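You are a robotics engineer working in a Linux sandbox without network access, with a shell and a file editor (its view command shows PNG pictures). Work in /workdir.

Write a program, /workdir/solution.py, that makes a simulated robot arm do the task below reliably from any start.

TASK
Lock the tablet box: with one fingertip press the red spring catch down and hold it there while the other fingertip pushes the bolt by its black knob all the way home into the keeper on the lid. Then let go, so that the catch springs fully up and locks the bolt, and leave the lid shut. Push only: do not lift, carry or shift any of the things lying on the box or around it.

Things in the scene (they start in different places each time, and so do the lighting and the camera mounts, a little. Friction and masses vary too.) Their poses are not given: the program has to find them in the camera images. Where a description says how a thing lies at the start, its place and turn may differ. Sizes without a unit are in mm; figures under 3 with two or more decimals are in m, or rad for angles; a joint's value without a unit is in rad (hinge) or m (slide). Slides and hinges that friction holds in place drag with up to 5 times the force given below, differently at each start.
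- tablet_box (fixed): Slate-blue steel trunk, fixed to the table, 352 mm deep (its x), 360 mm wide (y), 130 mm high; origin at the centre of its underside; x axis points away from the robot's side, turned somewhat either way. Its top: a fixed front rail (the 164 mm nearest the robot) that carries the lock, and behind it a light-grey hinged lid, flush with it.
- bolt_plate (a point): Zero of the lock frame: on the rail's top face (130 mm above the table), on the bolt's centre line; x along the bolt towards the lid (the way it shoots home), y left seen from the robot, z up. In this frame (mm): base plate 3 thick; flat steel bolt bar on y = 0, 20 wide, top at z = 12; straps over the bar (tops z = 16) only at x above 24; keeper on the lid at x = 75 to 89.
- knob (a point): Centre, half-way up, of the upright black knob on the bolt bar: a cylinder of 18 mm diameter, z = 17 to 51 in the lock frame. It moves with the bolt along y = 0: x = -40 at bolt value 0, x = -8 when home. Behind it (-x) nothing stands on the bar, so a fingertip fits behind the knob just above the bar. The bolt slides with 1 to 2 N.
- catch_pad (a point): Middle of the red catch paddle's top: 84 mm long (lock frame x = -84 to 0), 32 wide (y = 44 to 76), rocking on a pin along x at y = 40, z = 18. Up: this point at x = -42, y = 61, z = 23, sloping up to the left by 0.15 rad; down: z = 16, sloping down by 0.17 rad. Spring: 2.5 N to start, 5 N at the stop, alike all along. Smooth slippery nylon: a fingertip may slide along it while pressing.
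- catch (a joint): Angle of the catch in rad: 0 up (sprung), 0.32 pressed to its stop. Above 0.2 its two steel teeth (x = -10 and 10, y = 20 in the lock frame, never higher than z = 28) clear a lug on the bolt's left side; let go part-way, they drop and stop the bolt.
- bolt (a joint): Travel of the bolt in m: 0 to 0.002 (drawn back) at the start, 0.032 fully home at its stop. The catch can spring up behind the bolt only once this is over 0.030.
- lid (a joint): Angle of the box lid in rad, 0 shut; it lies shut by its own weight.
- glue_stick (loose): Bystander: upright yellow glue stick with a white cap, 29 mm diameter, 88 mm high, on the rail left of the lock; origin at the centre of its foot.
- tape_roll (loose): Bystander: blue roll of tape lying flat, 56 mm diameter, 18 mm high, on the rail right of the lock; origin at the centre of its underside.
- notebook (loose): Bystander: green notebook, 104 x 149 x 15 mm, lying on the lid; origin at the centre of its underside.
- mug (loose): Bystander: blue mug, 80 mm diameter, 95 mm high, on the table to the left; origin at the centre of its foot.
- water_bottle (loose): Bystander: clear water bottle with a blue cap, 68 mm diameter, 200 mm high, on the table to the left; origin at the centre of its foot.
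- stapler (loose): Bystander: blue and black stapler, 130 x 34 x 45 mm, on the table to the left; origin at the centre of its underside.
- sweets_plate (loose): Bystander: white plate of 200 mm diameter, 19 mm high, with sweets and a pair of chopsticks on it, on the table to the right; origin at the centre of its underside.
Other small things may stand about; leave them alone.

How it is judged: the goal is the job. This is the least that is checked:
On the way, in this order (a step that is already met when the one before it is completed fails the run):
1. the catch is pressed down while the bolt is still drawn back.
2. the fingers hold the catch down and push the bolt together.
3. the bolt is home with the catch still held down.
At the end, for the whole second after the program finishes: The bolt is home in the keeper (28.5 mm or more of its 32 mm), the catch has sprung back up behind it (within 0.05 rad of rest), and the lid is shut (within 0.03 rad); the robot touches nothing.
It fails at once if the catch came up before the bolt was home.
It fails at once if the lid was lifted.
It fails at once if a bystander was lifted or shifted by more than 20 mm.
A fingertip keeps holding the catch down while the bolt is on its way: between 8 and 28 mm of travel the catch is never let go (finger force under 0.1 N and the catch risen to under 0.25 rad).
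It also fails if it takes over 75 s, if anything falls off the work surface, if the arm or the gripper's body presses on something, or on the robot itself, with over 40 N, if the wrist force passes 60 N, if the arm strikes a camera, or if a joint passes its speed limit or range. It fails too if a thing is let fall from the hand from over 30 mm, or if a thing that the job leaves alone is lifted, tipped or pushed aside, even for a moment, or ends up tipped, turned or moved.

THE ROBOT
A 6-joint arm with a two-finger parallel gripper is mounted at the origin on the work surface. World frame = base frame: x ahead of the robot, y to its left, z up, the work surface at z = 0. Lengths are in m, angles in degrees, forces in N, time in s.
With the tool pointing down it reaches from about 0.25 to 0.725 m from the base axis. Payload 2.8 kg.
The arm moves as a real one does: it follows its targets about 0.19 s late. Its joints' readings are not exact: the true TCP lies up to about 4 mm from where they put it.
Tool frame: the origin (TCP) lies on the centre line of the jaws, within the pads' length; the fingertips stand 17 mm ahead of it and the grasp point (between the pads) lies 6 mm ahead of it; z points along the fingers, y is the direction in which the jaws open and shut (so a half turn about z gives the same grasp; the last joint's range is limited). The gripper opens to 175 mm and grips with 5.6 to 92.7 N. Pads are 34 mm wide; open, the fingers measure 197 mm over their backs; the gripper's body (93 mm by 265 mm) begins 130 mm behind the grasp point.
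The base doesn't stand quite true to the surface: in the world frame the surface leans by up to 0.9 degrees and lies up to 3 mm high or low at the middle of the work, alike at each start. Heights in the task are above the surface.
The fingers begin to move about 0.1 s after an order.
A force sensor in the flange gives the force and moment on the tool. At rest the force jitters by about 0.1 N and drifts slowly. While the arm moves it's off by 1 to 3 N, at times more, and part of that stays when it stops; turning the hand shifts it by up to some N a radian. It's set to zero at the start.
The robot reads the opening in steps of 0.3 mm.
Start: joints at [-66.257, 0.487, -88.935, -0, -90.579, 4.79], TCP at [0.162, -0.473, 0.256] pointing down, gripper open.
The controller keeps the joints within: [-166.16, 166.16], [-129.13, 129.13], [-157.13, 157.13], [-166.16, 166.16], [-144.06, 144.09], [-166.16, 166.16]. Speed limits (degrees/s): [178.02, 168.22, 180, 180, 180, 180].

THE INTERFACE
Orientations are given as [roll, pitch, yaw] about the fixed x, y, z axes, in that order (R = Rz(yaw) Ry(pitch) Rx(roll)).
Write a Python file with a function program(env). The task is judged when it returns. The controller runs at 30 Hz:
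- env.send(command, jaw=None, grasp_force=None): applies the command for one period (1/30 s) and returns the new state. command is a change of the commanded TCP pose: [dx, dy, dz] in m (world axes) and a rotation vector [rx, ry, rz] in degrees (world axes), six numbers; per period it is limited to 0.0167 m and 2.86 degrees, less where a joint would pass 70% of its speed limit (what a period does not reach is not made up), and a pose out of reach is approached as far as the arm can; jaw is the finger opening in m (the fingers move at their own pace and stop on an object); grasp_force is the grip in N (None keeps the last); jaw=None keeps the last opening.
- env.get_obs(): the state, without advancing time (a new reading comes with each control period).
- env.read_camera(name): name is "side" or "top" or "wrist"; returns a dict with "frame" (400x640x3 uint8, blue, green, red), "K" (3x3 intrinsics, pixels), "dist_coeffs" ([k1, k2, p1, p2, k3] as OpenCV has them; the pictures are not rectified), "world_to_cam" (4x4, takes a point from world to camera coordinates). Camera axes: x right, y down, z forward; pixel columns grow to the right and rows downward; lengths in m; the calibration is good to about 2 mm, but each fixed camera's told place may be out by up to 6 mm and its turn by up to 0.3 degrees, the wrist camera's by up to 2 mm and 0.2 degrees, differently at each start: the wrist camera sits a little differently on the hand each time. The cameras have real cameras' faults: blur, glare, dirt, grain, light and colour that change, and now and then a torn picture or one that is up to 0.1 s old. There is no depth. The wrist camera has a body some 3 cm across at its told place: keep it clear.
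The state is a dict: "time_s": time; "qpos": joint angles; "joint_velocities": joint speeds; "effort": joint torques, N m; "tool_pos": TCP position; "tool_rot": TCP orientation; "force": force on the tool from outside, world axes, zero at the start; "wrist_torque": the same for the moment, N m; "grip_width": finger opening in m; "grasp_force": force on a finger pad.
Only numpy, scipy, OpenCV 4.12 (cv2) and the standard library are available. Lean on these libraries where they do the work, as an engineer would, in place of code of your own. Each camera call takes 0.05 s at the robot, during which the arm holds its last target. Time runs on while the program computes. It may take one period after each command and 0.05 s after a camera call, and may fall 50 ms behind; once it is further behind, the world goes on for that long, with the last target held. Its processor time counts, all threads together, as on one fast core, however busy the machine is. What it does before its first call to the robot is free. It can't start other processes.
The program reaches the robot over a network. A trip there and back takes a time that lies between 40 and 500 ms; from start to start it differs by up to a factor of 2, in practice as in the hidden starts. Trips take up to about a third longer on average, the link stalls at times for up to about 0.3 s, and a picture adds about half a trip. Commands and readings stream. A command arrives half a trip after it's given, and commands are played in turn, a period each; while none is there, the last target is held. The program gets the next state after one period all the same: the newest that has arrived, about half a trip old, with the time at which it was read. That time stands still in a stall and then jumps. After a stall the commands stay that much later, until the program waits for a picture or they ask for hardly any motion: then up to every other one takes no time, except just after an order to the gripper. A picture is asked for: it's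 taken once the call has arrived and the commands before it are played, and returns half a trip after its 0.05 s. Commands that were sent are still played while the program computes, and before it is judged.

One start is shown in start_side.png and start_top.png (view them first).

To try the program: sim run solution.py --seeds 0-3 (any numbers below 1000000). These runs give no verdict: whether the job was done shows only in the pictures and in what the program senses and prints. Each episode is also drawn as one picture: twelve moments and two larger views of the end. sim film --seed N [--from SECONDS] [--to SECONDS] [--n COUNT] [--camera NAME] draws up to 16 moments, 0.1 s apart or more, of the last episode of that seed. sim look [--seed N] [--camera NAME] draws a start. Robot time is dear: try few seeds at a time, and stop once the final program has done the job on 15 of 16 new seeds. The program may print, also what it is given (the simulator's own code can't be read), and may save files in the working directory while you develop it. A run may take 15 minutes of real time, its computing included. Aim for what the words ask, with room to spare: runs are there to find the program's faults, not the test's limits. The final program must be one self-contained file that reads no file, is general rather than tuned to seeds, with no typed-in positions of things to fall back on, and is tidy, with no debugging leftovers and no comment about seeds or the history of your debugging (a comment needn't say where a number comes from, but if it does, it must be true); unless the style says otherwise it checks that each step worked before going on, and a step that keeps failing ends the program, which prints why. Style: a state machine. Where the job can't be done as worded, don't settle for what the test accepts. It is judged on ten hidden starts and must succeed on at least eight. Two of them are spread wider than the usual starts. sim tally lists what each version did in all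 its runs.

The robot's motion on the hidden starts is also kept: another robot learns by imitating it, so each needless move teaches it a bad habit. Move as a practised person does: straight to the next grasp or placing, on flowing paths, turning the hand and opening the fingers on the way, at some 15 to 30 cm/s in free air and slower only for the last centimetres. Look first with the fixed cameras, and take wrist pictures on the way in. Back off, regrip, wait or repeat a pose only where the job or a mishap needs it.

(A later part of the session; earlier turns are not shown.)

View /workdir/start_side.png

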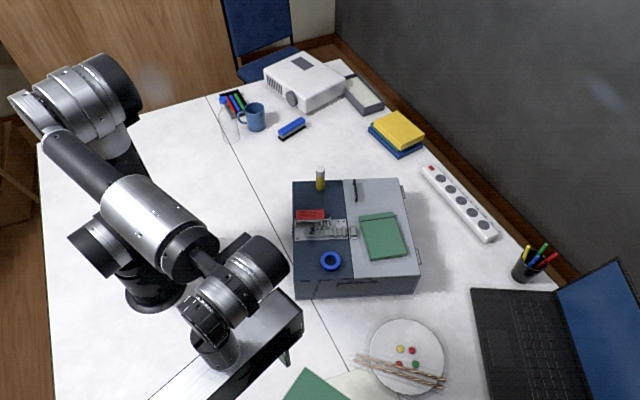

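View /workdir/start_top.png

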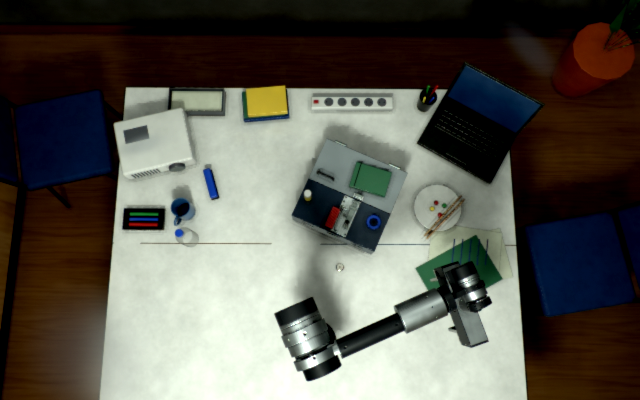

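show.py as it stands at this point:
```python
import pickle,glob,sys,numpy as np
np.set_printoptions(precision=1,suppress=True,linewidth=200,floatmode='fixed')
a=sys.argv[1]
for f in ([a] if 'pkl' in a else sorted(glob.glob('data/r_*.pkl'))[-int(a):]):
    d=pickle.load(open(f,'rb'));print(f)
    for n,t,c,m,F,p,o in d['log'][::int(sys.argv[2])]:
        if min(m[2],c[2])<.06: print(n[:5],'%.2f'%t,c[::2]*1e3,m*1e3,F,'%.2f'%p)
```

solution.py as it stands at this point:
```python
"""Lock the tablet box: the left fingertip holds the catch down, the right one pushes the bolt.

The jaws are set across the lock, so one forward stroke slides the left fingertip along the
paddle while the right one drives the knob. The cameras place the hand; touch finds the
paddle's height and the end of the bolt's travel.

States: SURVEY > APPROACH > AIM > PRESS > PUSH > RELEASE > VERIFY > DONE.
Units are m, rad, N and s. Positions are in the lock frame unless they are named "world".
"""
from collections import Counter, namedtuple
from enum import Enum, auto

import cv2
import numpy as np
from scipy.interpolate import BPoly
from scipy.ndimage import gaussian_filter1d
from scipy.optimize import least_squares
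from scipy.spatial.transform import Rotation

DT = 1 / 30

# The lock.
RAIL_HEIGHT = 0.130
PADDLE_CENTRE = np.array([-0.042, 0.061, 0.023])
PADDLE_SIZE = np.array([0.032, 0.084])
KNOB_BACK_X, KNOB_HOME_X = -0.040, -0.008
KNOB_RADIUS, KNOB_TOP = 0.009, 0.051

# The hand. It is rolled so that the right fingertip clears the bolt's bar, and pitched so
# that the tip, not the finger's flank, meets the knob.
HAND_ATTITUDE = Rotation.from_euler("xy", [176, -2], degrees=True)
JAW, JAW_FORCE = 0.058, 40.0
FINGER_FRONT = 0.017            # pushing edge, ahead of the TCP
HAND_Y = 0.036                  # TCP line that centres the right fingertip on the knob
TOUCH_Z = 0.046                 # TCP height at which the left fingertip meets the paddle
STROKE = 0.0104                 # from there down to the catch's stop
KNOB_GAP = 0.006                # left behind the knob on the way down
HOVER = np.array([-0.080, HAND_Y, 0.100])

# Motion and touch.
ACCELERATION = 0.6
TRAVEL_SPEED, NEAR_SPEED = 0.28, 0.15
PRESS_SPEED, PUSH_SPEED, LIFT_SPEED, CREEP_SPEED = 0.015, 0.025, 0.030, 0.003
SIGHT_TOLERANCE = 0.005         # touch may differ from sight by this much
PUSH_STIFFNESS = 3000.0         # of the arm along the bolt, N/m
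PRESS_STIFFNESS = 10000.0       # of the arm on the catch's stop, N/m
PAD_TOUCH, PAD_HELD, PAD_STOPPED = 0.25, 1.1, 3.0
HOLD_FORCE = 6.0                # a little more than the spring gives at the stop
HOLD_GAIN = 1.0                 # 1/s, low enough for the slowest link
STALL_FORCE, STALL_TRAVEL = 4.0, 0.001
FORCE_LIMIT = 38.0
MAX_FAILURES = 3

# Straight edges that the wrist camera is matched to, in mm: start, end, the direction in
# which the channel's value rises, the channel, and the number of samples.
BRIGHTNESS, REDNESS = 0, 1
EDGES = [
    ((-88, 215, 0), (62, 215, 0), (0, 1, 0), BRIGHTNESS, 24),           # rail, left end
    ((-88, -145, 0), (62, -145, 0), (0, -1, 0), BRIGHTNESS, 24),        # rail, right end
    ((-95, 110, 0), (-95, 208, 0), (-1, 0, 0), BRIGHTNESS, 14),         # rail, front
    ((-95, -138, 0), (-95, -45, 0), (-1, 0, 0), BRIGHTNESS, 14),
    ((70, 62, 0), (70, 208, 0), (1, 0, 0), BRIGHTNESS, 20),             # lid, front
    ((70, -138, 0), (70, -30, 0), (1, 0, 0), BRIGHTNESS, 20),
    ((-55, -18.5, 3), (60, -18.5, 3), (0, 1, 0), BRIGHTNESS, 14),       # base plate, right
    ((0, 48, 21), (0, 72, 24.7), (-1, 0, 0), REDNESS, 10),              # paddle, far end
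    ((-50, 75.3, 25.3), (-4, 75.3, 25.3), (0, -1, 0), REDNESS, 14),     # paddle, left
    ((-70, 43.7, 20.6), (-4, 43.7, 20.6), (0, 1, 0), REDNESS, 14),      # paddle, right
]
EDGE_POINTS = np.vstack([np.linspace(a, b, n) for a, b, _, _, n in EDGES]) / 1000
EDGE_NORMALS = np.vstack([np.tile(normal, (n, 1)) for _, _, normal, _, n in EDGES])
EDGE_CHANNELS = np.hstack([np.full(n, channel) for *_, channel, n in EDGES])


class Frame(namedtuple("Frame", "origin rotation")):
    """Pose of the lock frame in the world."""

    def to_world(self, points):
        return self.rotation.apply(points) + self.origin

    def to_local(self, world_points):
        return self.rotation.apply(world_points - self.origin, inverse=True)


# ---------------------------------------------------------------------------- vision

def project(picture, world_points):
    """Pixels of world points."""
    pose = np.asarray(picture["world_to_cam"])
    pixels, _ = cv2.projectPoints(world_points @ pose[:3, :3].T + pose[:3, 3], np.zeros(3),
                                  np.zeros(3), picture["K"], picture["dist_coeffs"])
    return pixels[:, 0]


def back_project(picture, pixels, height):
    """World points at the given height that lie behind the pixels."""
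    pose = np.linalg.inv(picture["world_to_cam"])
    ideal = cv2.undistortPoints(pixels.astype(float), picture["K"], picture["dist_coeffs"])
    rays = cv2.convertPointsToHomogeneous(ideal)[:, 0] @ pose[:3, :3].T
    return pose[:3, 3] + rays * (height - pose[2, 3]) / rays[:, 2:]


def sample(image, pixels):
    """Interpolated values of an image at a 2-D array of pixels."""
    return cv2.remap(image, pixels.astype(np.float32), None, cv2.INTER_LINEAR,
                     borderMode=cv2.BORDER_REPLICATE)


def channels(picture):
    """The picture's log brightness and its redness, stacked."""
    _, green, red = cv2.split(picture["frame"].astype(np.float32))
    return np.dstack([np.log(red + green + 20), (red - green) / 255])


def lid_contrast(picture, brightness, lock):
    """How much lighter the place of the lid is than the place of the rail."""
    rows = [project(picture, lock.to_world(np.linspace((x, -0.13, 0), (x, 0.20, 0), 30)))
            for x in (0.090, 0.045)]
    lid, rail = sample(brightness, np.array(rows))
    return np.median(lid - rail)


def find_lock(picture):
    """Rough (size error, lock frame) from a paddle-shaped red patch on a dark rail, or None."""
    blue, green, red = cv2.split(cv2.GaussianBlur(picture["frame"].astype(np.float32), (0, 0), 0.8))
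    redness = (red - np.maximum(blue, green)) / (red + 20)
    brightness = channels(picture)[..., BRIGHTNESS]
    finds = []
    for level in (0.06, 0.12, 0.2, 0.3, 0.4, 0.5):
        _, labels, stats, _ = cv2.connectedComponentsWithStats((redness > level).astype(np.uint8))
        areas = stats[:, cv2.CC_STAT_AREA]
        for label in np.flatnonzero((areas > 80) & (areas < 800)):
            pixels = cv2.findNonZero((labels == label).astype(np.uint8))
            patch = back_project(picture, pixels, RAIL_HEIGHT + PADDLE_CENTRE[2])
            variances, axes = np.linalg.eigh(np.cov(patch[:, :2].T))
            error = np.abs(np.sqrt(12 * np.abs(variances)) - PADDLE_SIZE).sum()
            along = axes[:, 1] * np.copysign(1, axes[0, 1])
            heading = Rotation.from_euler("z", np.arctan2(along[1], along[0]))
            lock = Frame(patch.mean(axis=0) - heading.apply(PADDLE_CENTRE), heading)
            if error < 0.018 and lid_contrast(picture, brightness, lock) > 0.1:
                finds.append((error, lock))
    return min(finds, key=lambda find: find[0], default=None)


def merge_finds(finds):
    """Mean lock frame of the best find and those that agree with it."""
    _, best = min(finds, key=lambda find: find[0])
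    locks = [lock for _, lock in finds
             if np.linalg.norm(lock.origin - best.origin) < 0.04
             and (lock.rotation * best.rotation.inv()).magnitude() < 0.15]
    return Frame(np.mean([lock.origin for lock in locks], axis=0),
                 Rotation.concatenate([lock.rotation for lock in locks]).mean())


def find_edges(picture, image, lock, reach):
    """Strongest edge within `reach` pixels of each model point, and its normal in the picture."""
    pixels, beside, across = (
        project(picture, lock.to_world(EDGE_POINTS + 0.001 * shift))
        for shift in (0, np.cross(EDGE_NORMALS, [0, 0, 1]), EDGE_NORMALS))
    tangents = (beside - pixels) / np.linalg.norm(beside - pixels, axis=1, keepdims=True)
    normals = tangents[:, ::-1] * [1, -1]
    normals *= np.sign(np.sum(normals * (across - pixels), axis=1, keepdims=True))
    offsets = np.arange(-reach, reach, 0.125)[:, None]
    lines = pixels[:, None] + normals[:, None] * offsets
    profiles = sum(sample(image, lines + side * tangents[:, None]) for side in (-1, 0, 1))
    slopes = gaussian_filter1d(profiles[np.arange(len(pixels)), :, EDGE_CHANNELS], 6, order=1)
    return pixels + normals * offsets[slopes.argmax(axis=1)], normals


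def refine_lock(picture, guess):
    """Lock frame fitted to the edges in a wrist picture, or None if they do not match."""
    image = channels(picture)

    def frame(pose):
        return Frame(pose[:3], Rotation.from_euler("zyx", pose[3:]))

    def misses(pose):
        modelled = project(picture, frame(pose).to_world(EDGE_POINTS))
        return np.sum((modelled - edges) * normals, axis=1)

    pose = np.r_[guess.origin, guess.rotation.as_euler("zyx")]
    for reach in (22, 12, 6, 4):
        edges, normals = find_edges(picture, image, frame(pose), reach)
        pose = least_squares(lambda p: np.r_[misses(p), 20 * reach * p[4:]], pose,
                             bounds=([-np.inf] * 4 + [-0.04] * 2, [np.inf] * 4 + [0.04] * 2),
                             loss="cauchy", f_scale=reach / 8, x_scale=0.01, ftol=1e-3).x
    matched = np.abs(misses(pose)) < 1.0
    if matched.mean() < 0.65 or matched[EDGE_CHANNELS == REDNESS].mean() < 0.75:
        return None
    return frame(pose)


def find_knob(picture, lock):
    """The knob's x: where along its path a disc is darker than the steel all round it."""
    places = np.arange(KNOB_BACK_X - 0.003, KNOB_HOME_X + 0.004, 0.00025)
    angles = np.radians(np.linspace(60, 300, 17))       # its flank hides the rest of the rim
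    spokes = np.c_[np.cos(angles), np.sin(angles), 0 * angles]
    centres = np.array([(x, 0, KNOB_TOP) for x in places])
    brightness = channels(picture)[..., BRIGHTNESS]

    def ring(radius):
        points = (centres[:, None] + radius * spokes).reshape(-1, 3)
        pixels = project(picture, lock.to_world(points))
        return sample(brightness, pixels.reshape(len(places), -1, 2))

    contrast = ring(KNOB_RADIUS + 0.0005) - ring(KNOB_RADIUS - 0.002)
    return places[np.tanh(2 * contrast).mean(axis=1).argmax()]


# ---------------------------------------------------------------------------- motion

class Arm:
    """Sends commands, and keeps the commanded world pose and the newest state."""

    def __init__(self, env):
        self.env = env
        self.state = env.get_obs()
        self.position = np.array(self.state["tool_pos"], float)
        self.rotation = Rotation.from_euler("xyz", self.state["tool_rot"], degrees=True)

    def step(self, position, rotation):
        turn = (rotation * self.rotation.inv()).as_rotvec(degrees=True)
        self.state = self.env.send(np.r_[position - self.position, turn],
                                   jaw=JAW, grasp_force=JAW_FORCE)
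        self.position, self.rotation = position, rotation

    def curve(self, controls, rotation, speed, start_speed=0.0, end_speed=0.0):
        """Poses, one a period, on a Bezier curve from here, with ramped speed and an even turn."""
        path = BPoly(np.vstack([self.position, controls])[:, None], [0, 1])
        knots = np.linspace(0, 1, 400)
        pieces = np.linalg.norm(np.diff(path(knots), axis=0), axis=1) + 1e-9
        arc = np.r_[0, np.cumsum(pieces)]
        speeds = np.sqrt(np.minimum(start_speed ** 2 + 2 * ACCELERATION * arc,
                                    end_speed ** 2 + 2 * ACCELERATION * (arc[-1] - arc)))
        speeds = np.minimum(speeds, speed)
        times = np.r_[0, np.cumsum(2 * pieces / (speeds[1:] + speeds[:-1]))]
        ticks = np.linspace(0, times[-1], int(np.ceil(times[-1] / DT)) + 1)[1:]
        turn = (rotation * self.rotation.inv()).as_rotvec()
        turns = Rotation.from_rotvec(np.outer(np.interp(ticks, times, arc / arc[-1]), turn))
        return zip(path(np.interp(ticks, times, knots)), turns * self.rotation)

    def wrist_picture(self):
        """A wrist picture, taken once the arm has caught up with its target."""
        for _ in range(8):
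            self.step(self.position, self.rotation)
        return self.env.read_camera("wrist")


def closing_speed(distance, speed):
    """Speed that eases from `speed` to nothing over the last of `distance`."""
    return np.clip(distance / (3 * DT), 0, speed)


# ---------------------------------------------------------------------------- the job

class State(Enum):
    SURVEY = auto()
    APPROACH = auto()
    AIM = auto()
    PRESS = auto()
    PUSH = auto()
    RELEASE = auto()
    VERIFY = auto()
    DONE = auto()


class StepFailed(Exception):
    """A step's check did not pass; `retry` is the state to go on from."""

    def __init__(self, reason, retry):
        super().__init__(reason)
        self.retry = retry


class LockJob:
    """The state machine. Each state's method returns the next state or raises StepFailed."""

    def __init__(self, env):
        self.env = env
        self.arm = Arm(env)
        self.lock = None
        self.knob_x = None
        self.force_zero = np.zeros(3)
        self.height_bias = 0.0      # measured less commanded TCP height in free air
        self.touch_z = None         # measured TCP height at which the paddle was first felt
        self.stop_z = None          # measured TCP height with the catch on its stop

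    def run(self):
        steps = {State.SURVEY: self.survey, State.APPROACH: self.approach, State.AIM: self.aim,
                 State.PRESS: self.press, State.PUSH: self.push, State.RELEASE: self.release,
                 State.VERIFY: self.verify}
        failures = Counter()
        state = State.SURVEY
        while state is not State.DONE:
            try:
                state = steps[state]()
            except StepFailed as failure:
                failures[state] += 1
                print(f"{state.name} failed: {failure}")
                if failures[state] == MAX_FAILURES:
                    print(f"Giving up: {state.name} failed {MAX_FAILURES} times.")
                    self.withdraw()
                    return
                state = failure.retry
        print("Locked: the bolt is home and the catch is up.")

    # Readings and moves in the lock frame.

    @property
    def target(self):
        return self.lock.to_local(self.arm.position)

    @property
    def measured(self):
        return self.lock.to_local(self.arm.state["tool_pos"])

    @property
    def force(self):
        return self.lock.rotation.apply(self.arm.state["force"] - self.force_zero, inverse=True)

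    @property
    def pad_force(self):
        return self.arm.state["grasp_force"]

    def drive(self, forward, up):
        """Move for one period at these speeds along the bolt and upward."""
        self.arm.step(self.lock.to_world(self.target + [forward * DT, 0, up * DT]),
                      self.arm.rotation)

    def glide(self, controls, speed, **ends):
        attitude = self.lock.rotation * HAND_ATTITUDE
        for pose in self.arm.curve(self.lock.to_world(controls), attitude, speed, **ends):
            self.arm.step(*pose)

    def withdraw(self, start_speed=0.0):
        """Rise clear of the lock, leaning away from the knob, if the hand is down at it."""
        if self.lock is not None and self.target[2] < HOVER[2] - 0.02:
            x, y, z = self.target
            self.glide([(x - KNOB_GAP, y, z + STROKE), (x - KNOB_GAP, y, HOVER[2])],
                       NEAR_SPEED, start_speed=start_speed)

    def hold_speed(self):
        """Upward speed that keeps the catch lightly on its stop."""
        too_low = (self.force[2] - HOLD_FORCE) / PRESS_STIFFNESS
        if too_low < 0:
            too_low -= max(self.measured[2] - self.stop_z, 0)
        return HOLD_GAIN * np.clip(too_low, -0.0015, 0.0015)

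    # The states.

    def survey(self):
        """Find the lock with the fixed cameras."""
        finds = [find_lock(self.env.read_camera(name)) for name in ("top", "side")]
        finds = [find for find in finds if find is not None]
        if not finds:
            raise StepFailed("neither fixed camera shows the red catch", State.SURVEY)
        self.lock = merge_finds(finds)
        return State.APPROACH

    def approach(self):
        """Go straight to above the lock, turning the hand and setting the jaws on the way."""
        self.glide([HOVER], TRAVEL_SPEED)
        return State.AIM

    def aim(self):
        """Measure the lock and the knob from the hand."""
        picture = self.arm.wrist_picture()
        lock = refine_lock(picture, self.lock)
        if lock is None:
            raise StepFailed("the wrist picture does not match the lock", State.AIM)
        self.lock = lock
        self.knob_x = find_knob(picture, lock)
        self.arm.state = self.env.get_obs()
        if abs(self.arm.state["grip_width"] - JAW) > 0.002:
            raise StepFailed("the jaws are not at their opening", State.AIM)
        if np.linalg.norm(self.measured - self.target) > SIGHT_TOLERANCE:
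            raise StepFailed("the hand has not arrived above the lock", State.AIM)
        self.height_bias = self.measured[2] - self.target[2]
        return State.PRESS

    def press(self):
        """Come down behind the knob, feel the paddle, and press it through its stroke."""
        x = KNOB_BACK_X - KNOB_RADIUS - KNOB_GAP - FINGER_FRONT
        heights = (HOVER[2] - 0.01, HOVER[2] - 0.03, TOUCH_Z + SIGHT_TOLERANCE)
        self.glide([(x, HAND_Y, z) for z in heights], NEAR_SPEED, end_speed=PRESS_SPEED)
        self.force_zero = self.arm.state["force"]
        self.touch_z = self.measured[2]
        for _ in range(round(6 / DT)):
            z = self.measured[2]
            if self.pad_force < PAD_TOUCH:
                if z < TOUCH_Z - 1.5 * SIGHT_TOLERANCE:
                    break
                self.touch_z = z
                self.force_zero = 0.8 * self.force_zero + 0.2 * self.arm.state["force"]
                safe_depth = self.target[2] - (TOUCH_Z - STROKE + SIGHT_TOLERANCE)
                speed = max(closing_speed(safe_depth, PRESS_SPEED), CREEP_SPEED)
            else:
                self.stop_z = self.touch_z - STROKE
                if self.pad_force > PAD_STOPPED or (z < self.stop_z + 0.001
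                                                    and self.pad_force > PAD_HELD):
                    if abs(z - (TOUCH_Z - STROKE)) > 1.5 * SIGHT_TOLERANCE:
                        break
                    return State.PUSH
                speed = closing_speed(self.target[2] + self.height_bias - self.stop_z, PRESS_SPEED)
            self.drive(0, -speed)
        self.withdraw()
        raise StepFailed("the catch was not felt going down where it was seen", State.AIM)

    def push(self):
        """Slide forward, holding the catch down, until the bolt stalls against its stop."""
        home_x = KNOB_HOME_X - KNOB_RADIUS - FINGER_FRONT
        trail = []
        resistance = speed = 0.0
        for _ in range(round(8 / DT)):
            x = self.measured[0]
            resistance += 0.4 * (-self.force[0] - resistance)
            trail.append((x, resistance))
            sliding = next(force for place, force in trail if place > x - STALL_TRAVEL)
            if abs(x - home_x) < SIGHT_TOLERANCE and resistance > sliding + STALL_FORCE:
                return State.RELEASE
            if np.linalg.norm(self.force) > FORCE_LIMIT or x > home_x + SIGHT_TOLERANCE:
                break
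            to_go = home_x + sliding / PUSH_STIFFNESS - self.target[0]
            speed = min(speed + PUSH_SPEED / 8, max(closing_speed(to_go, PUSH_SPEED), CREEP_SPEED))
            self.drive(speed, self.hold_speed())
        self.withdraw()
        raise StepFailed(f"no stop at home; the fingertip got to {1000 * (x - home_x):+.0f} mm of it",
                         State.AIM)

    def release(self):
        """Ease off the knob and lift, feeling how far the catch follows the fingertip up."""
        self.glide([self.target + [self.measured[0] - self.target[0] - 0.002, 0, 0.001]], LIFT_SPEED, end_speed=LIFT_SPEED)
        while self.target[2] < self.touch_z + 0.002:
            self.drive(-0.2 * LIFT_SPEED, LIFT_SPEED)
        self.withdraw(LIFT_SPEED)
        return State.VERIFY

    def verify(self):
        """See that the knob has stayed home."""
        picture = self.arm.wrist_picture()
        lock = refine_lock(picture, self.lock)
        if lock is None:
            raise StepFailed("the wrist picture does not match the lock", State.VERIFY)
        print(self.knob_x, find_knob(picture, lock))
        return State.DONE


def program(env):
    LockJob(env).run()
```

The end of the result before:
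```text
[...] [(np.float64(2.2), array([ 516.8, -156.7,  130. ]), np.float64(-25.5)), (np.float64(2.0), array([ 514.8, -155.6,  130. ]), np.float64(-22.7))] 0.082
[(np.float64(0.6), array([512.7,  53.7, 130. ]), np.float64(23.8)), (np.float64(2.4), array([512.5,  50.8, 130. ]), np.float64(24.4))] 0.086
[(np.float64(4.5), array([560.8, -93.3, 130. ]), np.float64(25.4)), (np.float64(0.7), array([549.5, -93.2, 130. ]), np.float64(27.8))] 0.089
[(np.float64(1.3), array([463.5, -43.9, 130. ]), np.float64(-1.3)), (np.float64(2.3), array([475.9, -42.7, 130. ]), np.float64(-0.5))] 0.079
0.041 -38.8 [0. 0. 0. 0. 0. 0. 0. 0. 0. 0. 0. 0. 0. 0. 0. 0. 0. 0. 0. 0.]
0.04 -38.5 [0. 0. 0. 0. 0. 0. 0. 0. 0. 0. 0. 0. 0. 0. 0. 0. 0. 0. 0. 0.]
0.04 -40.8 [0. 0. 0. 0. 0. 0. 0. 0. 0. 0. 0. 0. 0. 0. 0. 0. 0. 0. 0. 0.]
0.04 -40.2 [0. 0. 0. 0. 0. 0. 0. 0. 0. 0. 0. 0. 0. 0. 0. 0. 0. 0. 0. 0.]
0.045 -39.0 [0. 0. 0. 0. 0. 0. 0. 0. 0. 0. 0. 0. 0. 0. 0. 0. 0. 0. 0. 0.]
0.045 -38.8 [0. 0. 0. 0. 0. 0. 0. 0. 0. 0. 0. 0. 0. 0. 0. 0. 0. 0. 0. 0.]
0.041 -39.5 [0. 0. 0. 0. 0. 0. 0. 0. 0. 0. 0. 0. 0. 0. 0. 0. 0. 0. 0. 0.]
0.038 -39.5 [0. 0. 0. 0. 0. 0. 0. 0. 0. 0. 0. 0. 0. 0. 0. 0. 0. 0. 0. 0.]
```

```bash
cd /workdir; cat solution.py wrap.py > dev.py; sim run dev.py --seeds 4-5; python3 show.py 2 3
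```

```text
seed 4: ran (12.3 s)
  peaks (forces smoothed over 0.04 s; joint_speed as a share of its limit): {'wrist_N': 28.32, 'joint_speed': 0.27}
  printed:
    -0.03925 -0.008499999999999973
    Locked: the bolt is home and the catch is up.
    data/r_1799216059019095848.pkl [0.497 0.018 0.124] [ 0.7 -0.2  0.5] touch 48.3
seed 5: ran (11.82 s)
  peaks (forces smoothed over 0.04 s; joint_speed as a share of its limit): {'wrist_N': 30.4, 'joint_speed': 0.29}
  printed:
    -0.04025 -0.007999999999999972
    Locked: the bolt is home and the catch is up.
    data/r_1799216058658191670.pkl [0.475 0.043 0.126] [17.1 -0.3  0.3] touch 47.0
seed 4 drawn, picture: /workdir/pics/film_20_4.png
seed 5 drawn, picture: /workdir/pics/film_20_5.png
2 run
data/r_1799216058658191670.pkl
press 4.42 [-72.0  53.2] [-76.8  33.9  98.4] [-1.0 -2.5  2.0] 0.00
press 4.53 [-72.0  50.5] [-74.1  34.5  86.8] [-0.5 -0.8 -0.3] 0.00
press 4.62 [-72.0  49.0] [-73.1  34.8  74.4] [ 1.0  0.3 -1.3] 0.00
press 4.72 [-72.0  47.5] [-72.8  34.9  62.3] [-0.2 -0.5 -0.8] 0.00
press 4.83 [-72.0  46.0] [-72.5  34.9  55.7] [-0.5  0.4 -0.9] 0.00
press 4.91 [-72.0  44.5] [-72.1  35.2  52.9] [-0.3 -0.1 -0.3] 0.00
press 5.01 [-72.0  43.0] [-71.8  35.4  50.7] [-0.1 -0.4  0.8] 0.00
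press 5.12 [-72.0  41.5] [-71.8  35.6  48.7] [ 0.2 -0.0  0.3] 0.00
press 5.22 [-72.0  40.9] [-71.8  35.7  47.0] [ 0.0 -0.7  0.6] 0.00
press 5.32 [-72.0  39.8] [-71.8  35.8  45.4] [-0.1  0.4  1.6] 0.80
press 5.42 [-72.0  38.3] [-71.8  35.8  43.9] [0.4 0.3 1.7] 0.93
press 5.53 [-72.0  36.8] [-71.8  35.9  42.5] [0.2 0.4 1.5] 1.02
press 5.62 [-72.0  36.1] [-71.8  35.9  41.6] [0.0 0.4 1.8] 1.12
press 5.71 [-72.0  35.9] [-71.8  35.9  40.5] [0.1 0.5 3.0] 1.22
press 5.81 [-72.0  35.9] [-71.8  35.9  39.1] [0.0 0.4 3.2] 1.42
press 5.92 [-72.0  35.8] [-71.8  35.9  37.8] [0.4 0.2 3.3] 1.70
push 6.02 [-71.7  35.8] [-71.8  35.9  37.1] [0.8 0.1 3.2] 1.77
push 6.10 [-70.4  35.7] [-71.8  35.9  36.8] [0.7 0.1 3.6] 1.79
push 6.22 [-68.2  35.6] [-71.8  35.9  36.6] [ 1.0 -0.6  3.5] 1.80
push 6.33 [-65.7  35.6] [-71.8  35.9  36.4] [ 0.7 -0.2  3.8] 1.84
push 6.41 [-63.2  35.6] [-71.8  35.9  35.8] [ 1.3 -1.2  5.1] 2.51
push 6.53 [-60.7  35.6] [-71.3  35.9  35.0] [-7.6  0.9 13.2] 7.04
push 6.62 [-58.2  35.7] [-70.0  35.9  34.8] [-9.0  3.0 16.0] 8.36
push 6.72 [-55.7  35.8] [-68.2  36.0  34.9] [-9.8  2.7 16.6] 8.47
push 6.79 [-53.2  35.9] [-67.2  36.0  34.8] [-16.6   3.2  18.8] 11.46
push 6.92 [-50.7  36.1] [-65.1  36.0  34.9] [-15.1   3.1  19.6] 11.59
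push 7.02 [-48.2  36.2] [-63.2  36.0  34.9] [-14.9   2.6  19.8] 11.70
push 7.12 [-45.7  36.3] [-61.1  36.0  35.0] [-15.7   1.8  20.2] 11.77
push 7.22 [-43.2  36.5] [-59.1  36.0  35.0] [-15.3   1.1  19.5] 11.79
push 7.33 [-40.7  36.6] [-56.9  36.1  35.1] [-15.3   0.6  19.5] 11.85
push 7.42 [-38.2  36.7] [-54.5  36.1  35.1] [-15.7  -0.4  18.5] 11.94
push 7.52 [-35.7  36.9] [-52.3  36.1  35.1] [-15.4  -0.6  17.8] 12.01
push 7.60 [-33.2  37.0] [-50.3  36.2  35.2] [-15.5  -1.0  16.9] 12.04
push 7.72 [-30.7  37.1] [-47.3  36.2  35.3] [-15.5  -1.0  15.9] 11.91
push 7.83 [-29.4  37.2] [-44.8  36.3  35.3] [-15.3  -0.6  15.8] 11.80
push 7.91 [-29.0  37.3] [-42.7  36.3  35.4] [-14.9  -1.2  15.4] 11.69
push 8.03 [-28.7  37.4] [-39.8  36.3  35.4] [-13.9  -0.2  15.1] 11.50
push 8.12 [-28.4  37.5] [-37.7  36.4  35.5] [-14.3  -0.9  14.7] 11.46
push 8.22 [-28.1  37.6] [-36.5  36.4  35.5] [-14.4  -1.2  14.3] 11.38
push 8.32 [-27.8  37.6] [-35.8  36.4  35.5] [-13.6  -0.7  13.3] 10.85
push 8.43 [-27.5  37.7] [-35.3  36.4  35.5] [-15.5  -0.5  12.4] 11.45
push 8.53 [-27.2  37.8] [-35.2  36.4  35.5] [-21.5  -0.0  17.0] 14.35
relea 8.62 [-29.4  38.0] [-35.2  36.4  35.5] [-22.9   0.5  17.5] 15.21
relea 8.71 [-32.3  38.3] [-35.2  36.4  35.5] [-23.6   0.4  18.1] 15.61
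relea 8.82 [-35.3  38.6] [-35.2  36.4  35.5] [-24.6   0.4  18.2] 15.79
relea 8.91 [-37.4  39.8] [-35.2  36.4  35.5] [-24.0   0.4  17.8] 15.50
relea 9.02 [-38.0  42.8] [-35.3  36.4  35.7] [-10.7  -0.6   7.0] 9.08
relea 9.09 [-38.6  45.8] [-35.4  36.4  36.0] [-5.7  0.2  3.2] 4.87
relea 9.22 [-39.2  48.8] [-35.7  36.5  37.5] [1.5 1.3 1.9] 1.60
relea 9.28 [-40.8  52.7] [-35.7  36.5  39.1] [-2.2  0.7  1.5] 1.72
relea 9.28 [-43.1  61.7] [-35.7  36.5  39.1] [-2.2  0.7  1.5] 1.72
relea 9.51 [-44.7  75.5] [-39.0  36.1  44.3] [ 0.1 -0.8  0.9] 0.73
relea 9.62 [-45.3  88.9] [-39.5  35.8  47.3] [ 0.4  0.0 -0.5] 0.00
relea 9.72 [-45.4  97.2] [-40.5  35.7  49.7] [ 0.9 -0.1 -1.1] 0.00
relea 9.81 [-45.4 100.0] [-42.1  35.6  54.8] [-0.4 -0.2 -0.9] 0.00
data/r_1799216059019095848.pkl
press 4.31 [-72.0  55.3] [-83.7  31.3 105.1] [ 2.8 -1.3  0.1] 0.00
press 4.42 [-72.0  51.0] [-82.4  31.7 104.0] [ 2.9 -1.3  1.1] 0.00
press 4.53 [-72.0  49.5] [-78.2  32.9 100.4] [0.7 0.7 0.9] 0.00
press 4.62 [-72.0  48.0] [-74.3  34.0  90.3] [ 0.6 -0.1 -0.3] 0.00
press 4.72 [-72.0  46.5] [-72.9  34.7  77.6] [ 0.1 -0.3 -1.2] 0.00
press 4.83 [-72.0  45.0] [-72.7  35.7  64.1] [ 0.2  0.3 -0.1] 0.00
press 4.92 [-72.0  43.5] [-72.6  36.2  56.9] [-0.0  0.7 -0.7] 0.00
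press 5.01 [-72.0  42.0] [-72.2  36.4  53.3] [-0.6  0.5 -0.3] 0.00
press 5.12 [-72.0  41.0] [-71.8  36.2  50.7] [-0.0  0.0 -0.1] 0.00
press 5.22 [-72.0  40.7] [-71.7  36.0  49.0] [ 0.5 -0.3 -0.1] 0.00
press 5.33 [-72.0  40.0] [-71.7  35.9  47.2] [-0.3  0.5  2.0] 0.77
press 5.42 [-72.0  38.5] [-71.7  35.9  45.6] [-0.5  0.8  2.0] 0.90
press 5.48 [-72.0  37.5] [-71.7  35.9  44.7] [0.2 0.7 2.3] 0.97
press 5.59 [-72.0  37.2] [-71.7  35.8  43.1] [0.7 1.0 2.5] 1.09
press 5.72 [-72.0  37.1] [-71.7  35.8  41.9] [0.6 0.9 2.9] 1.17
press 5.83 [-72.0  37.1] [-71.7  35.8  41.3] [0.5 0.8 3.0] 1.25
press 5.92 [-72.0  37.1] [-71.7  35.8  40.3] [0.4 0.5 2.8] 1.45
press 6.02 [-72.0  37.1] [-71.7  35.8  39.1] [1.3 0.3 3.8] 1.67
push 6.12 [-71.7  37.0] [-71.7  35.8  38.4] [ 1.5 -0.5  3.4] 1.75
push 6.21 [-70.4  37.0] [-71.7  35.8  38.1] [ 1.7 -0.2  3.6] 1.77
push 6.32 [-68.2  36.9] [-71.8  35.8  37.9] [ 1.6 -0.5  4.0] 1.78
push 6.41 [-65.7  36.9] [-71.8  35.8  37.8] [ 1.8 -0.4  4.0] 1.79
push 6.48 [-63.2  36.9] [-71.8  35.7  37.5] [ 1.3 -0.1  4.0] 1.87
push 6.62 [-60.7  36.9] [-71.6  35.6  36.5] [-6.5  3.4 13.8] 6.89
push 6.72 [-58.2  37.0] [-70.3  35.7  36.3] [-8.9  3.5 16.1] 8.29
push 6.83 [-55.7  37.1] [-68.4  35.7  36.3] [-9.0  3.5 16.6] 8.48
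push 6.92 [-53.2  37.2] [-66.5  35.7  36.3] [-9.0  3.6 17.1] 8.73
push 7.03 [-50.7  37.3] [-64.4  35.7  36.3] [-12.6   3.4  20.0] 10.88
push 7.12 [-48.2  37.5] [-62.4  35.7  36.4] [-13.2   3.7  19.2] 11.05
push 7.22 [-45.7  37.6] [-60.3  35.6  36.4] [-13.4   3.8  19.7] 11.25
push 7.29 [-43.2  37.7] [-58.8  35.6  36.4] [-13.0   3.9  19.6] 11.33
push 7.42 [-40.7  37.9] [-55.9  35.6  36.5] [-13.7   4.4  18.8] 11.48
push 7.53 [-38.2  38.0] [-53.7  35.6  36.6] [-13.5   4.2  18.7] 11.59
push 7.62 [-35.7  38.1] [-51.5  35.6  36.6] [-13.6   4.6  17.9] 11.71
push 7.70 [-33.2  38.3] [-50.0  35.6  36.7] [-13.6   4.5  17.8] 11.82
push 7.78 [-30.9  38.4] [-48.2  35.6  36.7] [-13.8   4.4  17.4] 11.83
push 7.92 [-29.9  38.5] [-45.3  35.6  36.8] [-13.9   5.0  16.6] 11.97
push 8.03 [-29.6  38.6] [-42.6  35.6  36.9] [-14.1   4.3  16.8] 11.85
push 8.12 [-29.3  38.7] [-40.1  35.5  36.9] [-13.5   3.5  16.0] 11.53
push 8.22 [-29.0  38.8] [-38.0  35.5  37.0] [-13.6   4.3  16.0] 11.60
push 8.32 [-28.7  38.9] [-36.6  35.5  37.0] [-13.1   4.8  15.7] 11.50
push 8.43 [-28.4  39.0] [-35.7  35.5  37.1] [-13.1   3.4  14.7] 10.69
push 8.52 [-28.1  39.1] [-35.2  35.5  37.1] [-12.7   3.6  13.7] 10.24
push 8.62 [-27.8  39.1] [-34.8  35.5  37.2] [-11.6   3.1  12.7] 9.76
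push 8.73 [-27.5  39.2] [-34.3  35.5  37.2] [-11.2   2.8  11.8] 9.35
push 8.82 [-27.2  39.3] [-34.1  35.5  37.3] [-11.8   2.7  11.4] 9.47
push 8.88 [-26.9  39.3] [-34.0  35.5  37.2] [-15.4   3.5  14.2] 11.40
relea 9.02 [-27.0  39.4] [-33.9  35.5  37.2] [-20.2   3.1  16.7] 13.76
relea 9.12 [-29.6  39.7] [-33.9  35.5  37.2] [-20.8   2.8  17.0] 14.02
relea 9.22 [-32.3  40.0] [-33.9  35.5  37.2] [-21.4   3.1  17.8] 14.59
relea 9.30 [-35.0  40.3] [-33.9  35.5  37.2] [-22.5   3.5  17.3] 14.74
relea 9.43 [-36.3  42.4] [-33.9  35.5  37.2] [-22.1   3.7  17.6] 14.64
relea 9.52 [-36.9  45.4] [-33.9  35.5  37.3] [-10.3   4.0   8.8] 9.50
relea 9.62 [-37.5  48.4] [-34.1  35.4  37.6] [-3.9  2.7  4.7] 4.37
relea 9.72 [-38.5  51.5] [-34.4  35.3  38.5] [1.4 1.3 3.2] 1.74
relea 9.82 [-40.8  58.5] [-34.7  35.3  41.2] [-0.2  0.1  2.0] 1.20
relea 9.93 [-42.8  71.1] [-35.9  35.0  43.8] [ 1.1 -0.1  2.2] 0.94
relea 10.03 [-43.7  85.1] [-38.0  34.9  46.0] [-0.0 -0.7  1.3] 0.72
relea 10.12 [-43.9  95.1] [-39.4  35.1  49.8] [ 0.0  0.0 -0.4] 0.00
relea 10.22 [-43.9  99.7] [-41.2  35.3  56.8] [ 0.2  0.7 -0.7] 0.00
```

```bash
cd /workdir; cat > ed.py <<'E'
s=open('solution.py').read()
def rep(a,b):
    global s
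    assert s.count(a)==1,a
    s=s.replace(a,b)
rep("FINGER_FRONT = 0.017            #","FINGER_FRONT = 0.0176           #")
rep("TOUCH_Z = 0.046 ","TOUCH_Z = 0.047 ")
rep("STROKE = 0.0104 ","STROKE = 0.0106 ")
rep("HOVER = np","SLIDE_SAG = 0.0018              # drag and joint friction pull the sliding hand this far down\nHOVER = np")
rep("0.015, 0.025, 0.030, 0.003","0.015, 0.025, 0.040, 0.003")
rep("PAD_TOUCH, PAD_HELD, PAD_STOPPED = 0.25, 1.1, 3.0","PAD_TOUCH, PAD_HELD, PAD_STOPPED = 0.25, 1.2, 3.0       # the pad reads half the load on one tip")
rep("STALL_FORCE, STALL_TRAVEL = 4.0, 0.001\nFORCE_LIMIT = 38.0","STALL_FORCE, STALL_TRAVEL = 4.0, 0.0005                 # a stop: this rise within this travel\nFORCE_LIMIT = 40.0")
rep("(areas < 800)","(areas < 2500)")
rep("States: SURVEY > APPROACH > AIM > PRESS > PUSH > RELEASE > VERIFY > DONE.","States: SURVEY > APPROACH > AIM > PRESS > PUSH > RELEASE > VERIFY > DONE, and RESEAT after a\npush that fails.")
rep("    RELEASE = auto()","    RESEAT = auto()\n    RELEASE = auto()")
rep("        self.knob_x = None\n","")
rep("""State.PUSH: self.push, State.RELEASE: self.release,
                 State.VERIFY: self.verify}""","""State.PUSH: self.push, State.RESEAT: self.reseat,
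                 State.RELEASE: self.release, State.VERIFY: self.verify}""")
a=s.index("    def glide(");b=s.index("    def hold_speed")
s=s[:a]+'''    def glide(self, controls, speed, **ends):
        """Follow a curve; returns the measured heights at which the fingers felt nothing."""
        attitude = self.lock.rotation * HAND_ATTITUDE
        free_heights = []
        for pose in self.arm.curve(self.lock.to_world(controls), attitude, speed, **ends):
            self.arm.step(*pose)
            if self.pad_force < PAD_TOUCH:
                free_heights.append(self.measured[2])
        return free_heights

    def withdraw(self):
        """Ease off the knob, let the catch rise and lift clear; returns the free heights."""
        x, z = self.measured[0] - KNOB_GAP, self.target[2]
        heights = self.glide([(x, HAND_Y, z), (x, HAND_Y, z), (x, HAND_Y, z + STROKE)],
                             LIFT_SPEED, end_speed=LIFT_SPEED)
        return heights + self.glide([(x, HAND_Y, HOVER[2])], NEAR_SPEED, start_speed=LIFT_SPEED)

'''+s[b:]
rep("""                    self.withdraw()
                    return""","""                    if failure.retry in (State.PUSH, State.RESEAT):
                        self.withdraw()
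                    return""")
a=s.index("    def aim(");b=s.index("def program")
s=s[:a]+'''    def aim(self):
        """Measure the lock from the hand."""
        picture = self.arm.wrist_picture()
        lock = refine_lock(picture, self.lock)
        if lock is None and (find := find_lock(picture)):
            lock = refine_lock(picture, find[1])
        if lock is None:
            raise StepFailed("the wrist picture does not match the lock", State.AIM)
        self.lock = lock
        if abs(self.arm.state["grip_width"] - JAW) > 0.002:
            raise StepFailed("the jaws are not at their opening", State.AIM)
        if np.linalg.norm(self.measured - self.target) > SIGHT_TOLERANCE:
            raise StepFailed("the hand has not arrived above the lock", State.AIM)
        self.height_bias = self.measured[2] - self.target[2]
        return State.PRESS

    def press(self):
        """Come down behind the knob, feel the paddle, and press it through its stroke."""
        x = KNOB_BACK_X - KNOB_RADIUS - KNOB_GAP - FINGER_FRONT
        heights = (HOVER[2] - 0.01, HOVER[2] - 0.03, TOUCH_Z + SIGHT_TOLERANCE)
        self.glide([(x, HAND_Y, z) for z in heights], NEAR_SPEED, end_speed=PRESS_SPEED)
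        self.force_zero = self.arm.state["force"]
        free_z, self.touch_z = self.measured[2], None
        for _ in range(round(6 / DT)):
            z = self.measured[2]
            aimed_z = self.target[2] + self.height_bias
            if self.pad_force < PAD_TOUCH:
                if z < TOUCH_Z - 1.5 * SIGHT_TOLERANCE:
                    break
                free_z, self.touch_z = z, None
                self.force_zero = 0.8 * self.force_zero + 0.2 * self.arm.state["force"]
                highest_stop, lowest_stop = TOUCH_Z - STROKE + SIGHT_TOLERANCE, -np.inf
            else:
                if self.touch_z is None:
                    self.touch_z = z
                # The paddle lay between the last free reading and the first loaded one,
                # which are far apart if the link stalled just then.
                highest_stop, lowest_stop = free_z - STROKE, self.touch_z - STROKE
                stopped = self.pad_force > PAD_STOPPED
                if stopped or (z < lowest_stop + 0.001 and self.pad_force > PAD_HELD):
                    self.stop_z = z if stopped else lowest_stop
                    if abs(self.stop_z - (TOUCH_Z - STROKE)) > 1.5 * SIGHT_TOLERANCE:
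                        break
                    return State.PUSH
            self.drive(0, -max(closing_speed(aimed_z - highest_stop, PRESS_SPEED),
                               closing_speed(aimed_z - lowest_stop, CREEP_SPEED)))
        self.withdraw()
        raise StepFailed("the catch was not felt going down where it was seen", State.AIM)

    def push(self):
        """Slide forward, holding the catch down, until the bolt stalls against its stop."""
        home_x = KNOB_HOME_X - KNOB_RADIUS - FINGER_FRONT
        ramp_periods = 8
        sag_speed = (self.stop_z + SLIDE_SAG - self.target[2]) / (ramp_periods * DT)
        trail = []
        resistance = -self.force[0]
        for period in range(1, round(8 / DT)):
            x = self.measured[0]
            resistance += 0.4 * (-self.force[0] - resistance)
            trail.append((x, resistance))
            sliding = next(force for place, force in trail if place > x - STALL_TRAVEL)
            if abs(x - home_x) < SIGHT_TOLERANCE and resistance > sliding + STALL_FORCE:
                return State.RELEASE
            if np.linalg.norm(self.force) > FORCE_LIMIT or x > home_x + SIGHT_TOLERANCE:
                break
            to_go = home_x + sliding / PUSH_STIFFNESS - self.target[0]
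            speed = max(closing_speed(to_go, PUSH_SPEED), CREEP_SPEED)
            if period <= ramp_periods:
                self.drive(speed * period / ramp_periods, sag_speed)
            else:
                self.drive(speed, self.hold_speed())
        raise StepFailed(f"the bolt's stop was not felt; ended {1000 * (x - home_x):+.0f} mm from it",
                         State.RESEAT)

    def reseat(self):
        """Take the load off the knob and press deeper, without letting the catch go."""
        self.stop_z -= 0.001
        self.glide([(self.measured[0] - 2 * KNOB_GAP, HAND_Y, self.stop_z - self.height_bias)],
                   PUSH_SPEED)
        for _ in range(round(2 / DT)):
            self.drive(0, 0)
            if -self.force[0] < STALL_FORCE:
                self.arm.settle()
                return State.PUSH
        raise StepFailed("the fingers stay loaded after backing off the knob", State.RESEAT)

    def release(self):
        """Let go, and feel that the catch follows the fingertip all the way up."""
        if min(self.withdraw(), default=np.inf) < self.touch_z - 0.002:
            raise StepFailed("the catch did not spring fully up", State.APPROACH)
        return State.VERIFY

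    def verify(self):
        """See that the knob has stayed home and that the fingers are free."""
        picture = self.arm.wrist_picture()
        short = KNOB_HOME_X - find_knob(picture, refine_lock(picture, self.lock) or self.lock)
        if short > 0.003:
            raise StepFailed(f"the knob is seen {1000 * short:.0f} mm short of home", State.VERIFY)
        if self.pad_force > PAD_TOUCH:
            raise StepFailed("a finger still touches something", State.VERIFY)
        return State.DONE


'''+s[b:]
rep('''    def wrist_picture(self):
        """A wrist picture, taken once the arm has caught up with its target."""
        for _ in range(8):
            self.step(self.position, self.rotation)
        return self.env.read_camera("wrist")
''','''    def settle(self):
        """Let the arm catch up with its target."""
        for _ in range(8):
            self.step(self.position, self.rotation)

    def wrist_picture(self):
        self.settle()
        picture = self.env.read_camera("wrist")
        self.state = self.env.get_obs()
        return picture
''')
open('solution.py','w').write(s)
w=open('wrap.py').read()
w+='''        P=[r for r in t.log if r[0]=='push'];M=[r for r in P if -.066<r[3][0]<-.037]
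        W=[c for n,c in t.pics if n=='wrist'];l2=refine_lock(W[-1],j.lock)
        Rr=[r for r in t.log if r[0] in('release','verify')]
        print('knob %.1f -> %.1f'%(1e3*find_knob(W[0],j.lock),1e3*find_knob(W[-1],l2 or j.lock)),l2 is not None,'stall x %.1f'%(1e3*P[-1][3][0]),'slide Fz %.1f..%.1f Fx %.1f'%(min(r[4][2] for r in M),max(r[4][2] for r in M),np.median([r[4][0] for r in M])),'dz %.1f..%.1f'%tuple(1e3*(f(r[3][2] for r in M)-j.stop_z) for f in(min,max)),'y %.1f'%(1e3*P[-1][3][1]),'followed %.1f free %.1f'%(1e3*(max(r[3][2] for r in Rr if r[5]>.25)-j.touch_z),1e3*(min(r[3][2] for r in Rr if r[5]<.25)-j.touch_z)))
'''
open('wrap.py','w').write(w)
E
python3 ed.py; cat solution.py wrap.py > dev.py; sim run dev.py --seeds 0-3; python3 show.py 1 3
```

```text
seed 0: ran (13.22 s, 0.07 s of it while the program computed)
  peaks (forces smoothed over 0.04 s; joint_speed as a share of its limit): {'wrist_N': 22.77, 'joint_speed': 0.25}
  printed:
    Locked: the bolt is home and the catch is up.
    data/r_1799216342943008076.pkl [ 0.503 -0.034  0.125] [-25.8   0.    0.6] touch 45.7
    knob -39.0 -> -8.0 True stall x -32.6 slide Fz 5.4..11.5 Fx -8.7 dz 0.3..0.7 y 35.5 followed 0.2 free 1.2
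seed 1: ran (12.33 s, 0.07 s of it while the program computed)
  peaks (forces smoothed over 0.04 s; joint_speed as a share of its limit): {'wrist_N': 24.39, 'joint_speed': 0.24}
  printed:
    Locked: the bolt is home and the catch is up.
    data/r_1799216343010671174.pkl [0.565 0.054 0.127] [30.3 -0.2  0.1] touch 45.5
    knob -39.0 -> -8.2 True stall x -33.0 slide Fz 0.7..5.6 Fx -4.2 dz 1.3..2.0 y 35.8 followed 0.7 free 4.1
seed 2: ran (12.4 s, 0.08 s of it while the program computed)
  peaks (forces smoothed over 0.04 s; joint_speed as a share of its limit): {'wrist_N': 22.08, 'joint_speed': 0.25}
  printed:
    Locked: the bolt is home and the catch is up.
    data/r_1799216343534564569.pkl [ 0.453 -0.124  0.124] [-42.5  -0.2   0.5] touch 46.6
    knob -39.0 -> -7.5 True stall x -32.0 slide Fz 5.1..10.2 Fx -6.4 dz 0.3..0.6 y 34.9 followed -0.3 free 1.1
seed 3: ran (11.22 s, 0.09 s of it while the program computed)
  peaks (forces smoothed over 0.04 s; joint_speed as a share of its limit): {'wrist_N': 23.48, 'joint_speed': 0.26}
  printed:
    Locked: the bolt is home and the catch is up.
    data/r_1799216341271478290.pkl [ 0.481 -0.061  0.127] [-7.8 -0.5  0.4] touch 45.4
    knob -40.2 -> -8.5 True stall x -33.6 slide Fz 2.1..5.1 Fx -3.3 dz 1.1..1.9 y 35.7 followed -1.6 free 0.4
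seed 0 drawn, picture: /workdir/pics/film_24_0.png
seed 1 drawn, picture: /workdir/pics/film_24_1.png
seed 2 drawn, picture: /workdir/pics/film_24_2.png
seed 3 drawn, picture: /workdir/pics/film_24_3.png
4 run
data/r_1799216343534564569.pkl
press 3.96 [-72.6  56.3] [-70.6  39.1 101.0] [0.1 0.9 1.4] 0.00
press 4.06 [-72.6  52.0] [-71.5  38.0  90.3] [ 0.6  1.5 -0.4] 0.00
press 4.16 [-72.6  50.5] [-72.0  36.7  77.4] [-2.2 -1.3  0.5] 0.00
press 4.26 [-72.6  49.0] [-72.4  36.1  66.0] [ 1.0  0.5 -0.5] 0.00
press 4.37 [-72.6  47.5] [-72.4  35.8  58.3] [-0.5 -0.6 -0.1] 0.00
press 4.47 [-72.6  46.0] [-72.1  36.0  54.8] [-0.6  0.3  0.6] 0.00
press 4.57 [-72.6  44.5] [-72.0  36.1  52.3] [0.3 0.3 0.2] 0.00
press 4.65 [-72.6  43.0] [-72.0  36.0  50.5] [ 0.7 -0.1  0.1] 0.00
press 4.75 [-72.6  41.5] [-72.1  36.0  48.5] [-0.1 -0.0 -0.3] 0.00
press 4.87 [-72.6  40.9] [-72.2  35.9  46.6] [-0.0  0.1  1.4] 0.71
press 4.97 [-72.6  39.4] [-72.1  36.1  45.2] [-0.2  0.1  1.7] 0.83
press 5.04 [-72.6  37.9] [-72.1  36.1  44.1] [-0.6  0.1  1.2] 0.93
press 5.17 [-72.6  36.5] [-72.2  36.0  42.4] [0.1 0.2 1.7] 1.05
press 5.24 [-72.6  35.9] [-72.2  36.0  41.6] [-0.2  0.8  1.9] 1.14
press 5.37 [-72.6  35.6] [-72.2  36.0  39.8] [-0.5  1.1  2.2] 1.32
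press 5.43 [-72.6  35.4] [-72.2  36.0  38.9] [-0.2  1.2  3.2] 1.51
press 5.57 [-72.6  35.2] [-72.2  36.0  37.4] [1.0 0.5 3.3] 1.77
push 5.67 [-72.5  35.5] [-72.2  36.0  36.8] [ 1.7 -0.1  3.4] 1.82
push 5.73 [-71.6  36.5] [-72.2  36.0  36.5] [1.7 0.0 3.9] 1.85
push 5.87 [-69.7  37.5] [-72.2  35.9  36.1] [ 1.8 -0.2  4.1] 2.02
push 5.96 [-67.2  37.8] [-72.2  35.9  36.1] [1.7 0.0 4.8] 2.30
push 6.07 [-64.7  37.8] [-72.2  35.8  35.8] [0.1 2.0 7.7] 3.73
push 6.16 [-62.2  37.8] [-71.8  35.9  35.8] [-5.2  1.7  7.8] 4.06
push 6.27 [-59.7  37.8] [-69.9  35.9  36.1] [-2.4  0.6  5.2] 2.72
push 6.33 [-57.2  37.8] [-68.5  35.8  36.2] [-2.7  1.0  4.6] 2.66
push 6.44 [-54.7  37.7] [-66.1  35.7  36.3] [-3.2  1.2  5.5] 2.82
push 6.57 [-52.2  37.7] [-63.3  35.4  36.3] [-3.3  1.2  5.1] 2.92
push 6.66 [-49.7  37.7] [-61.3  35.3  36.4] [-5.3  2.1  5.9] 3.98
push 6.77 [-47.2  37.6] [-58.9  35.2  36.4] [-5.0  3.5  5.9] 4.28
push 6.87 [-44.7  37.6] [-56.7  35.0  36.4] [-5.4  3.1  7.4] 4.59
push 6.97 [-42.2  37.6] [-54.5  34.9  36.4] [-6.0  3.0  7.4] 4.91
push 7.07 [-39.7  37.6] [-52.1  34.8  36.5] [-6.3  2.6  8.2] 5.19
push 7.17 [-37.2  37.7] [-49.7  34.8  36.5] [-6.4  2.9  8.6] 5.37
push 7.27 [-34.7  37.7] [-47.2  34.8  36.5] [-6.8  2.2  9.5] 5.53
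push 7.37 [-33.0  37.7] [-44.8  34.8  36.5] [-7.5  2.4  9.3] 5.67
push 7.46 [-32.4  37.8] [-42.6  34.8  36.5] [-7.1  2.7  9.4] 5.79
push 7.56 [-32.1  37.8] [-40.1  34.8  36.6] [-7.0  2.3  9.9] 5.91
push 7.67 [-31.8  37.8] [-37.8  34.8  36.6] [-7.2  2.6 10.2] 6.13
push 7.77 [-31.5  37.9] [-36.4  34.8  36.6] [-7.4  2.4  9.9] 6.16
push 7.87 [-31.2  37.9] [-35.7  34.8  36.6] [-7.7  2.2  9.7] 6.06
push 7.97 [-30.9  37.9] [-35.3  34.8  36.6] [-6.9  2.3  9.4] 5.97
push 8.06 [-30.6  38.0] [-35.0  34.8  36.7] [-7.0  2.1  9.2] 5.90
push 8.17 [-30.3  38.0] [-34.6  34.8  36.7] [-6.7  2.2  8.7] 5.83
push 8.23 [-30.0  38.0] [-34.4  34.8  36.7] [-7.1  2.3  8.8] 5.80
push 8.33 [-29.7  38.1] [-34.1  34.8  36.7] [-7.0  2.0  8.1] 5.76
push 8.47 [-29.4  38.1] [-33.7  34.8  36.7] [-6.5  2.4  8.1] 5.70
push 8.53 [-29.1  38.1] [-33.6  34.8  36.7] [-7.1  2.3  8.3] 5.68
push 8.67 [-28.8  38.1] [-33.2  34.8  36.7] [-6.5  2.2  7.8] 5.64
push 8.76 [-28.5  38.1] [-32.9  34.8  36.7] [-6.7  2.3  7.4] 5.62
push 8.85 [-28.2  38.2] [-32.6  34.8  36.7] [-6.7  2.3  7.5] 5.60
push 8.96 [-27.9  38.2] [-32.3  34.8  36.7] [-6.7  2.2  7.5] 5.52
push 9.07 [-27.6  38.2] [-32.1  34.8  36.7] [-8.1  1.9  8.2] 6.32
push 9.16 [-27.3  38.2] [-32.0  34.9  36.7] [-10.7   1.0  10.1] 7.94
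relea 9.27 [-28.5  38.2] [-31.9  34.9  36.6] [-14.7  -0.4  13.3] 9.76
relea 9.36 [-32.3  38.3] [-31.9  34.9  36.6] [-15.1  -0.2  13.7] 10.31
relea 9.47 [-36.1  39.1] [-31.9  34.9  36.6] [-16.8  -0.0  14.3] 10.76
relea 9.56 [-37.8  42.4] [-31.9  34.9  36.6] [-16.4  -0.2  14.5] 10.70
relea 9.62 [-38.0  46.3] [-31.9  34.9  36.7] [-15.5   0.3  13.0] 10.10
relea 9.76 [-38.0  50.4] [-32.7  34.8  37.1] [ 2.3 -0.2  3.2] 1.94
relea 9.86 [-38.0  58.6] [-34.4  35.4  38.5] [ 1.4 -0.5  2.2] 1.53
relea 9.95 [-38.0  71.7] [-35.9  35.6  40.9] [ 0.9 -0.1  1.4] 1.09
relea 10.06 [-38.0  85.5] [-38.2  34.8  43.3] [ 0.7 -0.2  1.5] 0.88
relea 10.16 [-38.0  95.3] [-38.8  34.7  47.7] [-0.5 -0.2 -1.2] 0.00
relea 10.27 [-38.0  99.7] [-38.6  35.1  56.4] [ 0.6 -0.7 -1.3] 0.00
```

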